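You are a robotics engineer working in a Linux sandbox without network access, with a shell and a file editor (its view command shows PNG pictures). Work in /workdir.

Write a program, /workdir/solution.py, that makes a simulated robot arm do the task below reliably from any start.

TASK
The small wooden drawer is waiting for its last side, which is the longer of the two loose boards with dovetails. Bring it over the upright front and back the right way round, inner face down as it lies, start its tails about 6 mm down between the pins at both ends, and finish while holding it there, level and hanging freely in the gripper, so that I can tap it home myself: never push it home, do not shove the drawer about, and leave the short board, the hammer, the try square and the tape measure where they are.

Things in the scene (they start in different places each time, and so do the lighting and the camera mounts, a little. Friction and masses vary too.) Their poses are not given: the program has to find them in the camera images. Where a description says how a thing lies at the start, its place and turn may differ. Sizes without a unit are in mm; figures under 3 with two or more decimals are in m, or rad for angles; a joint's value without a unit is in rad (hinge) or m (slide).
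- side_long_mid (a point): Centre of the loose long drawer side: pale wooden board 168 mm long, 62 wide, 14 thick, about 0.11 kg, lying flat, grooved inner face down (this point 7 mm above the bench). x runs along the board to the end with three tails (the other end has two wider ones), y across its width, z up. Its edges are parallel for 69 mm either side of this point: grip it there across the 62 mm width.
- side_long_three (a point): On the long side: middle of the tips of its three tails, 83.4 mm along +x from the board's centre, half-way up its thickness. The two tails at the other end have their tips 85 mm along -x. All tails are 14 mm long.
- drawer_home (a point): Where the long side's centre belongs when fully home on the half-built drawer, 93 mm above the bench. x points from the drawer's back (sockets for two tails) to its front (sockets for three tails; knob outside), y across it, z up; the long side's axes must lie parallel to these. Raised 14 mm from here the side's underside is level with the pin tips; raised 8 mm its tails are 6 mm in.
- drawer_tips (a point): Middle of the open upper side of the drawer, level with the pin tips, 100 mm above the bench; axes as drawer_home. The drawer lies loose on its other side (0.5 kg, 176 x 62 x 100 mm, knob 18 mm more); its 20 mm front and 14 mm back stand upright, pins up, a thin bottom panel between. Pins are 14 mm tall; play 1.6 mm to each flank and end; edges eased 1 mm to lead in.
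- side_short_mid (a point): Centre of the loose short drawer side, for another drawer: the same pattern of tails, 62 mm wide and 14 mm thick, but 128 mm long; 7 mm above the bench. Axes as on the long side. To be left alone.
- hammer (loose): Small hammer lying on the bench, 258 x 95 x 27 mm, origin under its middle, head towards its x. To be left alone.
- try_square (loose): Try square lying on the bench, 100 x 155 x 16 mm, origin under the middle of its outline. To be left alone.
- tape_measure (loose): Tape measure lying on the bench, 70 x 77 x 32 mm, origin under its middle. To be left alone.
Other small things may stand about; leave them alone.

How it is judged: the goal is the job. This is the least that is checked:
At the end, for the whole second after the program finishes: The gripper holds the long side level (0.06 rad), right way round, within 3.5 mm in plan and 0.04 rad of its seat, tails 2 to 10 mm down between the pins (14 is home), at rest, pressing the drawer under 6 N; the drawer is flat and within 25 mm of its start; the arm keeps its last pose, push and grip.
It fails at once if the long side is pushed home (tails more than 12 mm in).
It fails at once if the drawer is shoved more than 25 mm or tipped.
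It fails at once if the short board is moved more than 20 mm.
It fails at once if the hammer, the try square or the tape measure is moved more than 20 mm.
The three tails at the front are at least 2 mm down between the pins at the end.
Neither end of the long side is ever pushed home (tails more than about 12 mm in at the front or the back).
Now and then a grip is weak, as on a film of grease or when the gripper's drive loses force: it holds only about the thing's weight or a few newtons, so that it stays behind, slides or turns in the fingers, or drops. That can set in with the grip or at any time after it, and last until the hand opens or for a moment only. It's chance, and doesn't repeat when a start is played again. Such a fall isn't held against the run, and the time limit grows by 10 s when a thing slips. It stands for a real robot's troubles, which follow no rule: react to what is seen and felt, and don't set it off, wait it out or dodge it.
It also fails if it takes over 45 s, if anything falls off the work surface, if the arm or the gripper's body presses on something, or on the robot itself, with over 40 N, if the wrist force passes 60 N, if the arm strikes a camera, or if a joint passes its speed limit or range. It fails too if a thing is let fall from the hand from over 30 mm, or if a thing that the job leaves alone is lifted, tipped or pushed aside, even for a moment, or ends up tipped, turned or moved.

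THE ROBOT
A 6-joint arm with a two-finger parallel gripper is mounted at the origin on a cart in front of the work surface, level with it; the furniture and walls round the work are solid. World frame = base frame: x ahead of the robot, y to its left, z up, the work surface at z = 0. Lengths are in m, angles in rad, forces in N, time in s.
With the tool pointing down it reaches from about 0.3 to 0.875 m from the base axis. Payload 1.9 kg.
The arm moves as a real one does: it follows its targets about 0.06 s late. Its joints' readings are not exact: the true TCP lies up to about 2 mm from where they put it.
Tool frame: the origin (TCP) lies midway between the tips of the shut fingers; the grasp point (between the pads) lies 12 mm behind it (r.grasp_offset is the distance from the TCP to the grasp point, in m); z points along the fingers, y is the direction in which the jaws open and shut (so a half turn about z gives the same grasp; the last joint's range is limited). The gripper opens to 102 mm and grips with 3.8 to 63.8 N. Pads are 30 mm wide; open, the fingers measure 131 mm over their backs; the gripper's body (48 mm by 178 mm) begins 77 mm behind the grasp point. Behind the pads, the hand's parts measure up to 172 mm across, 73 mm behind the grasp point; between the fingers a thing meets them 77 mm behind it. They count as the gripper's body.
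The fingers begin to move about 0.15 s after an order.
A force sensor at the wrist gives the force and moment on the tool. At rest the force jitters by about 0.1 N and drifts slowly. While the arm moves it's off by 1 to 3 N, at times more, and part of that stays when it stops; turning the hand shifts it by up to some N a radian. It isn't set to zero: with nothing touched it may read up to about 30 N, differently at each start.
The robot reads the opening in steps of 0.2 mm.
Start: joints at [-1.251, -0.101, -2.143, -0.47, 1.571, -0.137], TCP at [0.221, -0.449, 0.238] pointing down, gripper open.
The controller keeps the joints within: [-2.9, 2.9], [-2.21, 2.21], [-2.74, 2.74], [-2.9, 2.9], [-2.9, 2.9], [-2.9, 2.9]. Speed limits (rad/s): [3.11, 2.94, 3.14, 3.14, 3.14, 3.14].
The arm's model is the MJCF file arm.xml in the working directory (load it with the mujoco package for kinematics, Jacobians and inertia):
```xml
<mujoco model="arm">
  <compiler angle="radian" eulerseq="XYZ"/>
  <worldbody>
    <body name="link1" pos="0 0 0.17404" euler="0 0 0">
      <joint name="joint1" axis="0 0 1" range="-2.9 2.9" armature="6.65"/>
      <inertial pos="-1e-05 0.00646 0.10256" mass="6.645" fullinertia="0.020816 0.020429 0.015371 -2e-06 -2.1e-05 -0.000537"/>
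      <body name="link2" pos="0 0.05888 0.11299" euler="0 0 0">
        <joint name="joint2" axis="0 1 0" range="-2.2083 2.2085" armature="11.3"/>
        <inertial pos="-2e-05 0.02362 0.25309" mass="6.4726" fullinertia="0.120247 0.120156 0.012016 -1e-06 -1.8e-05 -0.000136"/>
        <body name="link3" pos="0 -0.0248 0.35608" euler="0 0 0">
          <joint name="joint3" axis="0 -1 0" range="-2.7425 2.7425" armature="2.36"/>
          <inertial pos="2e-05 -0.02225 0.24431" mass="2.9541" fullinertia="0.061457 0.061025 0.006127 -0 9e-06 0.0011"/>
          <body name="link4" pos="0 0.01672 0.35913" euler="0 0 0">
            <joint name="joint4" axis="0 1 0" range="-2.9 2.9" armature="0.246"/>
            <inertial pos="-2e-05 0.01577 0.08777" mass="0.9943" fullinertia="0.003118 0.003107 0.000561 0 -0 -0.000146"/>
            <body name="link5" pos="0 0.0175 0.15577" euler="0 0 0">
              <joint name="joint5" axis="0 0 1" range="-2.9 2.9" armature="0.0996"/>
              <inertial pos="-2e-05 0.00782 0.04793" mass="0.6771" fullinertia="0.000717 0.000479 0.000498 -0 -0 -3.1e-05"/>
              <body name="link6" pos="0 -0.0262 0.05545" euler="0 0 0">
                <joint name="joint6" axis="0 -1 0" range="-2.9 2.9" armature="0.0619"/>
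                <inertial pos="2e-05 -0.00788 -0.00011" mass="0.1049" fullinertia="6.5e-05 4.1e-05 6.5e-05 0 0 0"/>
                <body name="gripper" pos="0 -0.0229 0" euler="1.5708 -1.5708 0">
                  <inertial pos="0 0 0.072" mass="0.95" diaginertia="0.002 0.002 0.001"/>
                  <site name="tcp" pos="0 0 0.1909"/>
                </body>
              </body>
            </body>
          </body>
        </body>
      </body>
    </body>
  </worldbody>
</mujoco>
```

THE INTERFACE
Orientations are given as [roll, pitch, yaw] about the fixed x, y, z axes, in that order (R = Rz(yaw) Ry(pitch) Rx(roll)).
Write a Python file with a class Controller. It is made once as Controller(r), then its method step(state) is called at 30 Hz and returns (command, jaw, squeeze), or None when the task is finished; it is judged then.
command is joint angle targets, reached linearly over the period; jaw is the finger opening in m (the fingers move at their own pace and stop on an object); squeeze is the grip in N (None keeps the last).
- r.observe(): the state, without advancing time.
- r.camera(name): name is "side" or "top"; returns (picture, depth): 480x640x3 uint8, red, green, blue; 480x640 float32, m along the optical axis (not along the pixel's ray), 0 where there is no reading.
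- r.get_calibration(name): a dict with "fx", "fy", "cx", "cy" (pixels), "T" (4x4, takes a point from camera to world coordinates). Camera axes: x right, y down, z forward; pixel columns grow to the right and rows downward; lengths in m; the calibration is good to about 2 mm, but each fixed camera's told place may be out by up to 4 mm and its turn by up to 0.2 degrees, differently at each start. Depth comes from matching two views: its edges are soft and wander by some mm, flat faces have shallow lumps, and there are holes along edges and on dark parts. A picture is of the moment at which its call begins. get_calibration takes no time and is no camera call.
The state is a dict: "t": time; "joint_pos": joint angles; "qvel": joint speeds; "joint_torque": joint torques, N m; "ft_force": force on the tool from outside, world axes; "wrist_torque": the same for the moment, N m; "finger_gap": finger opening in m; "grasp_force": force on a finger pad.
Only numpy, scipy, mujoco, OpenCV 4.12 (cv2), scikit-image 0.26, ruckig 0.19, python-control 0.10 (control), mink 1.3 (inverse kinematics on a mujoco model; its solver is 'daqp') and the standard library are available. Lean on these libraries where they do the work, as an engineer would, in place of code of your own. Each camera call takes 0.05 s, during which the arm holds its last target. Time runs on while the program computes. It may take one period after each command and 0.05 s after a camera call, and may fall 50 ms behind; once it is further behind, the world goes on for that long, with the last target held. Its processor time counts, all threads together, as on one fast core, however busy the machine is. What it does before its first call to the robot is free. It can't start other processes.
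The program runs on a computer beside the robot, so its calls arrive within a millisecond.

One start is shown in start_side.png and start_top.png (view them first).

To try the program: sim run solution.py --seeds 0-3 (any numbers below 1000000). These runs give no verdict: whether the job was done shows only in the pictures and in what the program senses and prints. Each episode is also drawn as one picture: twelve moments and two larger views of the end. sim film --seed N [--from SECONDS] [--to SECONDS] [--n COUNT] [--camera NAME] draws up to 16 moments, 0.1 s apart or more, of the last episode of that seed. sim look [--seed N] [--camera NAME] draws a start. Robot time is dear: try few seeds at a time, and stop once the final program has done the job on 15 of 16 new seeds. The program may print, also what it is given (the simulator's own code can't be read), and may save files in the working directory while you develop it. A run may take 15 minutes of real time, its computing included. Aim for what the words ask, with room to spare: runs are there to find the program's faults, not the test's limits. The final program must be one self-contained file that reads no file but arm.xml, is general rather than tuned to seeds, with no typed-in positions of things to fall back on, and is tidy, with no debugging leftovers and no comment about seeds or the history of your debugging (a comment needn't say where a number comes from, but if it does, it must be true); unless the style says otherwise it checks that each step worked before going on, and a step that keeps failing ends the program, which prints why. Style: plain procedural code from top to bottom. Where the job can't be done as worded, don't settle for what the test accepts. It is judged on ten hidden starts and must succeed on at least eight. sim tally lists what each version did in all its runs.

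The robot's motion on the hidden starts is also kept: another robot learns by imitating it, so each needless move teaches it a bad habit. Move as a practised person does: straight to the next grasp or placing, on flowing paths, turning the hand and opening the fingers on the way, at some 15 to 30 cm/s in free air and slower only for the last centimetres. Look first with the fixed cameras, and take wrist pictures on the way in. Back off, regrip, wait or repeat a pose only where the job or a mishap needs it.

View /workdir/start_side.png

View /workdir/start_top.png

```bash
cd /workdir; ls -la; sim --help; nproc; python -V
```

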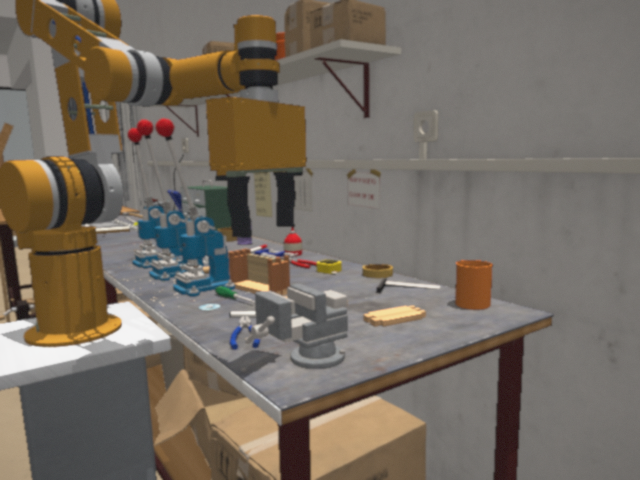

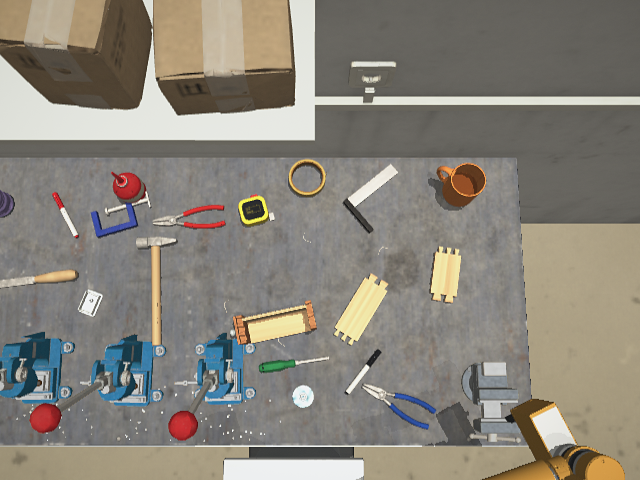

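```text
total 784
drwxr-xr-x  3 agent agent   4096 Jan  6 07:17 .
drwxr-xr-x 23 root  root    4096 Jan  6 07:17 ..
-rw-r--r--  1 agent agent   2091 Jan  1  1970 arm.xml
drwxr-xr-x  2 agent agent   4096 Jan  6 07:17 pics
-rw-r--r--  1 agent agent 399472 Jan  1  1970 start_side.png
-rw-r--r--  1 agent agent 382311 Jan  1  1970 start_top.png
usage: sim [-h] {run,look,film,tally} ...

positional arguments:
  {run,look,film,tally}

options:
  -h, --help            show this help message and exit
4
Python 3.13.15
```

```bash
cd /workdir; sim run --help; sim look --help; sim film --help; mkdir -p data; cat > grab.py <<'E'
import numpy as np, pickle, time, os
class Controller:
    def __init__(s,r):
        s.r=r
        d={}
        for n in ('top','side'):
            d[n]=[r.camera(n) for _ in range(4 if n=='top' else 2)]
            d[n+'_cal']=r.get_calibration(n)
        d['state']=r.observe()
        k=len(os.listdir('data'))
        pickle.dump(d,open(f'data/g{time.time_ns()}.pkl','wb'))
        print(d['top_cal'],d['side_cal'],d['state'],[a for a in dir(r) if a[0]!='_'])
    def step(s,st): return None
E
time sim run grab.py --seeds 0-5; ls data pics
```

```text
usage: sim run [-h] [--seeds SEEDS] [--film] program

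positional arguments:
  program

options:
  -h, --help     show this help message and exit
  --seeds SEEDS
  --film
usage: sim look [-h] [--seed SEED] [--camera CAMERA]

options:
  -h, --help       show this help message and exit
  --seed SEED
  --camera CAMERA
usage: sim film [-h] [--seed SEED] [--from START] [--to STOP] [--n N]
                [--camera CAMERA]

options:
  -h, --help       show this help message and exit
  --seed SEED
  --from START
  --to STOP
  --n N
  --camera CAMERA
seed 0: ran (1.6 s)
  peaks (forces smoothed over 0.04 s; joint_speed as a share of its limit): {'wrist_N': 0.02, 'joint_speed': 0.0}
  printed:
    {'fx': 582.8783925764126, 'fy': 582.8783925764126, 'cx': 315.54125038244666, 'cy': 250.19504669937143, 'T': array([[ 0.00402736, -0.98574601,  0.1681921 ,  0.38939272],
           [-0.99998902, -0.004373  , -0.00168469, -0.03326131],
           [ 0.00239618, -0.16818347, -0.9857528 ,  1.38179687],
           [ 0.        ,  0.        ,  0.        ,  1.        ]])} {'fx': 503.5463932492522, 'fy': 503.5463932492522, 'cx': 325.6412643451474, 'cy': 248.5459215150307, 'T': array([[ 0.80991803, -0.1340168 ,  0.5710274 , -0.15488844],
           [-0.58615619, -0.14957804,  0.79627089, -1.11054941],
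           [-0.02130052, -0.97962539, -0.19970072,  0.35151024],
           [ 0.        ,  0.        ,  0.        ,  1.        ]])} {'t': 0.3, 'joint_pos': array([-1.25097888, -0.10088435, -2.14340196, -0.46979394,  1.57078607,
           -0.13699988]), 'qvel': array([-0.00026724,  0.00111687, -0.00034634, -0.00012354, -0.00026569,
           -0.00029839]), 'joint_torque': array([-2.07636905e-03, -1.57891347e+01,  1.93020728e+01, -4.47347369e+00,
            1.46014864e-02, -2.10218839e-03]), 'ft_force': array([ 2.90348062,  5.52198865, -9.22883724]), 'wrist_torque': array([ 0.18006481, -0.00446493,  0.03755342]), 'grasp_force': 0.0, 'finger_gap': 0.10203000000000001} ['Unreachable', 'camera', 'get_calibration', 'grasp_offset', 'observe']
seed 1: ran (1.6 s)
  peaks (forces smoothed over 0.04 s; joint_speed as a share of its limit): {'wrist_N': 0.02, 'joint_speed': 0.0}
  printed:
    {'fx': 582.8783925764126, 'fy': 582.8783925764126, 'cx': 315.54125038244666, 'cy': 250.19504669937143, 'T': array([[-0.01919805, -0.98942859,  0.14374459,  0.3916425 ],
           [-0.99980202,  0.01824632, -0.00793641, -0.04470687],
           [ 0.0052297 , -0.1438685 , -0.989583  ,  1.3789011 ],
           [ 0.        ,  0.        ,  0.        ,  1.        ]])} {'fx': 503.5463932492522, 'fy': 503.5463932492522, 'cx': 325.6412643451474, 'cy': 248.5459215150307, 'T': array([[ 0.81487982, -0.14183849,  0.56200776, -0.13736193],
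           [-0.57954996, -0.18326964,  0.79406176, -1.10534991],
           [-0.00962956, -0.97277648, -0.23154522,  0.37447245],
           [ 0.        ,  0.        ,  0.        ,  1.        ]])} {'t': 0.3, 'joint_pos': array([-1.25100431, -0.10087682, -2.14339931, -0.46980637,  1.57078921,
           -0.13697848]), 'qvel': array([-0.0012219 ,  0.00062701,  0.00074057,  0.00014023,  0.0003277 ,
           -0.00033953]), 'joint_torque': array([ 8.13911463e-03, -1.57821649e+01,  1.92904809e+01, -4.50419346e+00,
            1.88914133e-04, -1.25003189e-02]), 'ft_force': array([ 0.7280547 , -5.39310416, -2.37983482]), 'wrist_torque': array([ 0.00962359,  0.00646957, -0.00900097]), 'grasp_force': 0.0, 'finger_gap': 0.10203000000000001} ['Unreachable', 'camera', 'get_calibration', 'grasp_offset', 'observe']
seed 2: ran (1.6 s)
  peaks (forces smoothed over 0.04 s; joint_speed as a share of its limit): {'wrist_N': 0.02, 'joint_speed': 0.0}
  printed:
    {'fx': 582.8783925764126, 'fy': 582.8783925764126, 'cx': 315.54125038244666, 'cy': 250.19504669937143, 'T': array([[-0.02877631, -0.98622864,  0.16286497,  0.37616114],
           [-0.99956086,  0.02954387,  0.00229225, -0.05127498],
           [-0.00707235, -0.16272748, -0.98664571,  1.40553558],
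           [ 0.        ,  0.        ,  0.        ,  1.        ]])} {'fx': 503.5463932492522, 'fy': 503.5463932492522, 'cx': 325.6412643451474, 'cy': 248.5459215150307, 'T': array([[ 0.82014207, -0.1301246 ,  0.55716656, -0.13283616],
           [-0.57182084, -0.15289109,  0.80600573, -1.11163466],
           [-0.01969538, -0.97963866, -0.19980037,  0.36920579],
           [ 0.        ,  0.        ,  0.        ,  1.        ]])} {'t': 0.3, 'joint_pos': array([-1.25103853, -0.10089577, -2.14340427, -0.46979895,  1.57079349,
           -0.13699931]), 'qvel': array([ 0.00031466,  0.0002562 ,  0.00024714, -0.00023322, -0.00055722,
           -0.00044464]), 'joint_torque': array([-8.86833843e-03, -1.57817504e+01,  1.92836786e+01, -4.48892370e+00,
           -2.93036282e-03, -4.27855205e-03]), 'ft_force': array([-0.17930171, -2.00624805, -7.94821454]), 'wrist_torque': array([ 0.05055282, -0.12147741,  0.01475998]), 'grasp_force': 0.0, 'finger_gap': 0.10203000000000001} ['Unreachable', 'camera', 'get_calibration', 'grasp_offset', 'observe']
seed 3: ran (1.6 s)
  peaks (forces smoothed over 0.04 s; joint_speed as a share of its limit): {'wrist_N': 0.02, 'joint_speed': 0.0}
  printed:
    {'fx': 582.8783925764126, 'fy': 582.8783925764126, 'cx': 315.54125038244666, 'cy': 250.19504669937143, 'T': array([[-0.01245053, -0.98846077,  0.15096453,  0.39164417],
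           [-0.99990601,  0.01317433,  0.00379522, -0.05182561],
           [-0.00574028, -0.15090308, -0.9885319 ,  1.4008744 ],
           [ 0.        ,  0.        ,  0.        ,  1.        ]])} {'fx': 503.5463932492522, 'fy': 503.5463932492522, 'cx': 325.6412643451474, 'cy': 248.5459215150307, 'T': array([[ 0.81907687, -0.10108568,  0.56470769, -0.15522979],
           [-0.57293367, -0.19445758,  0.79619926, -1.11498443],
           [ 0.02932734, -0.97568844, -0.2171911 ,  0.36555301],
           [ 0.        ,  0.        ,  0.        ,  1.        ]])} {'t': 0.3, 'joint_pos': array([-1.25099634, -0.10089825, -2.14341138, -0.46978894,  1.57079508,
           -0.13701604]), 'qvel': array([-0.00085712,  0.00070286, -0.0001212 ,  0.00021087,  0.00077953,
           -0.00106746]), 'joint_torque': array([ 6.12458278e-03, -1.57927681e+01,  1.93097852e+01, -4.49604768e+00,
            4.95062384e-03,  1.05221402e-02]), 'ft_force': array([2.58913439, 0.11270691, 0.37940078]), 'wrist_torque': array([ 0.00284442, -0.0334937 ,  0.01624552]), 'grasp_force': 0.0, 'finger_gap': 0.10203000000000001} ['Unreachable', 'camera', 'get_calibration', 'grasp_offset', 'observe']
seed 4: ran (1.6 s)
  peaks (forces smoothed over 0.04 s; joint_speed as a share of its limit): {'wrist_N': 0.02, 'joint_speed': 0.0}
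  printed:
    {'fx': 582.8783925764126, 'fy': 582.8783925764126, 'cx': 315.54125038244666, 'cy': 250.19504669937143, 'T': array([[-0.03127144, -0.98496216,  0.16991657,  0.39342243],
           [-0.99950344,  0.03015788, -0.00913119, -0.04620977],
           [ 0.00386956, -0.17011774, -0.98541615,  1.37637297],
           [ 0.        ,  0.        ,  0.        ,  1.        ]])} {'fx': 503.5463932492522, 'fy': 503.5463932492522, 'cx': 325.6412643451474, 'cy': 248.5459215150307, 'T': array([[ 0.80963649, -0.10526781,  0.57741445, -0.14825239],
           [-0.58650627, -0.18255354,  0.78910367, -1.10339091],
           [ 0.02234184, -0.97754432, -0.20954224,  0.37497873],
           [ 0.        ,  0.        ,  0.        ,  1.        ]])} {'t': 0.3, 'joint_pos': array([-1.25100235, -0.10089743, -2.14340413, -0.46979043,  1.57078708,
           -0.13699785]), 'qvel': array([-2.14434550e-04, -5.97253986e-04,  4.60025942e-05,  1.17707669e-04,
           -1.89705466e-04,  3.16919541e-04]), 'joint_torque': array([ 3.14727860e-03, -1.58063397e+01,  1.92931378e+01, -4.49967280e+00,
            1.49947378e-02, -1.33793936e-02]), 'ft_force': array([-6.59057664, -0.71413866, -1.96200908]), 'wrist_torque': array([-0.02601607,  0.18306199,  0.04180365]), 'grasp_force': 0.0, 'finger_gap': 0.10203000000000001} ['Unreachable', 'camera', 'get_calibration', 'grasp_offset', 'observe']
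seed 5: ran (1.6 s)
  peaks (forces smoothed over 0.04 s; joint_speed as a share of its limit): {'wrist_N': 0.02, 'joint_speed': 0.0}
  printed:
    {'fx': 582.8783925764126, 'fy': 582.8783925764126, 'cx': 315.54125038244666, 'cy': 250.19504669937143, 'T': array([[-1.83130997e-02, -9.84399960e-01,  1.74989570e-01,
             3.67213226e-01],
           [-9.99831988e-01,  1.78918308e-02, -3.98483965e-03,
            -4.56628742e-02],
           [ 7.91792215e-04, -1.75033145e-01, -9.84562223e-01,
             1.40579354e+00],
           [ 0.00000000e+00,  0.00000000e+00,  0.00000000e+00,
             1.00000000e+00]])} {'fx': 503.5463932492522, 'fy': 503.5463932492522, 'cx': 325.6412643451474, 'cy': 248.5459215150307, 'T': array([[ 0.83046519, -0.13205293,  0.54119276, -0.12530578],
           [-0.55668316, -0.1605006 ,  0.81507264, -1.11534785],
           [-0.02077097, -0.97816235, -0.20680181,  0.35924292],
           [ 0.        ,  0.        ,  0.        ,  1.        ]])} {'t': 0.3, 'joint_pos': array([-1.2509946 , -0.10089473, -2.14342073, -0.46977765,  1.57080248,
           -0.13699971]), 'qvel': array([-0.00021854, -0.00023528,  0.00045975,  0.00039769,  0.00051999,
           -0.00065766]), 'joint_torque': array([-2.71872881e-02, -1.57917000e+01,  1.92908800e+01, -4.49667271e+00,
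            6.78731343e-03,  1.42400159e-02]), 'ft_force': array([ 1.21993527, -6.45907955, -1.29909306]), 'wrist_torque': array([-0.4493422 , -0.0383248 , -0.16586473]), 'grasp_force': 0.0, 'finger_gap': 0.10203000000000001} ['Unreachable', 'camera', 'get_calibration', 'grasp_offset', 'observe']
6 run
data:
g1799219897754870615.pkl
g1799219898286819666.pkl
g1799219898355046187.pkl
g1799219899135158334.pkl
g1799219919956909763.pkl
g1799219920120399518.pkl

pics:

real	0m59.895s
user	0m0.054s
sys	0m0.024s
```

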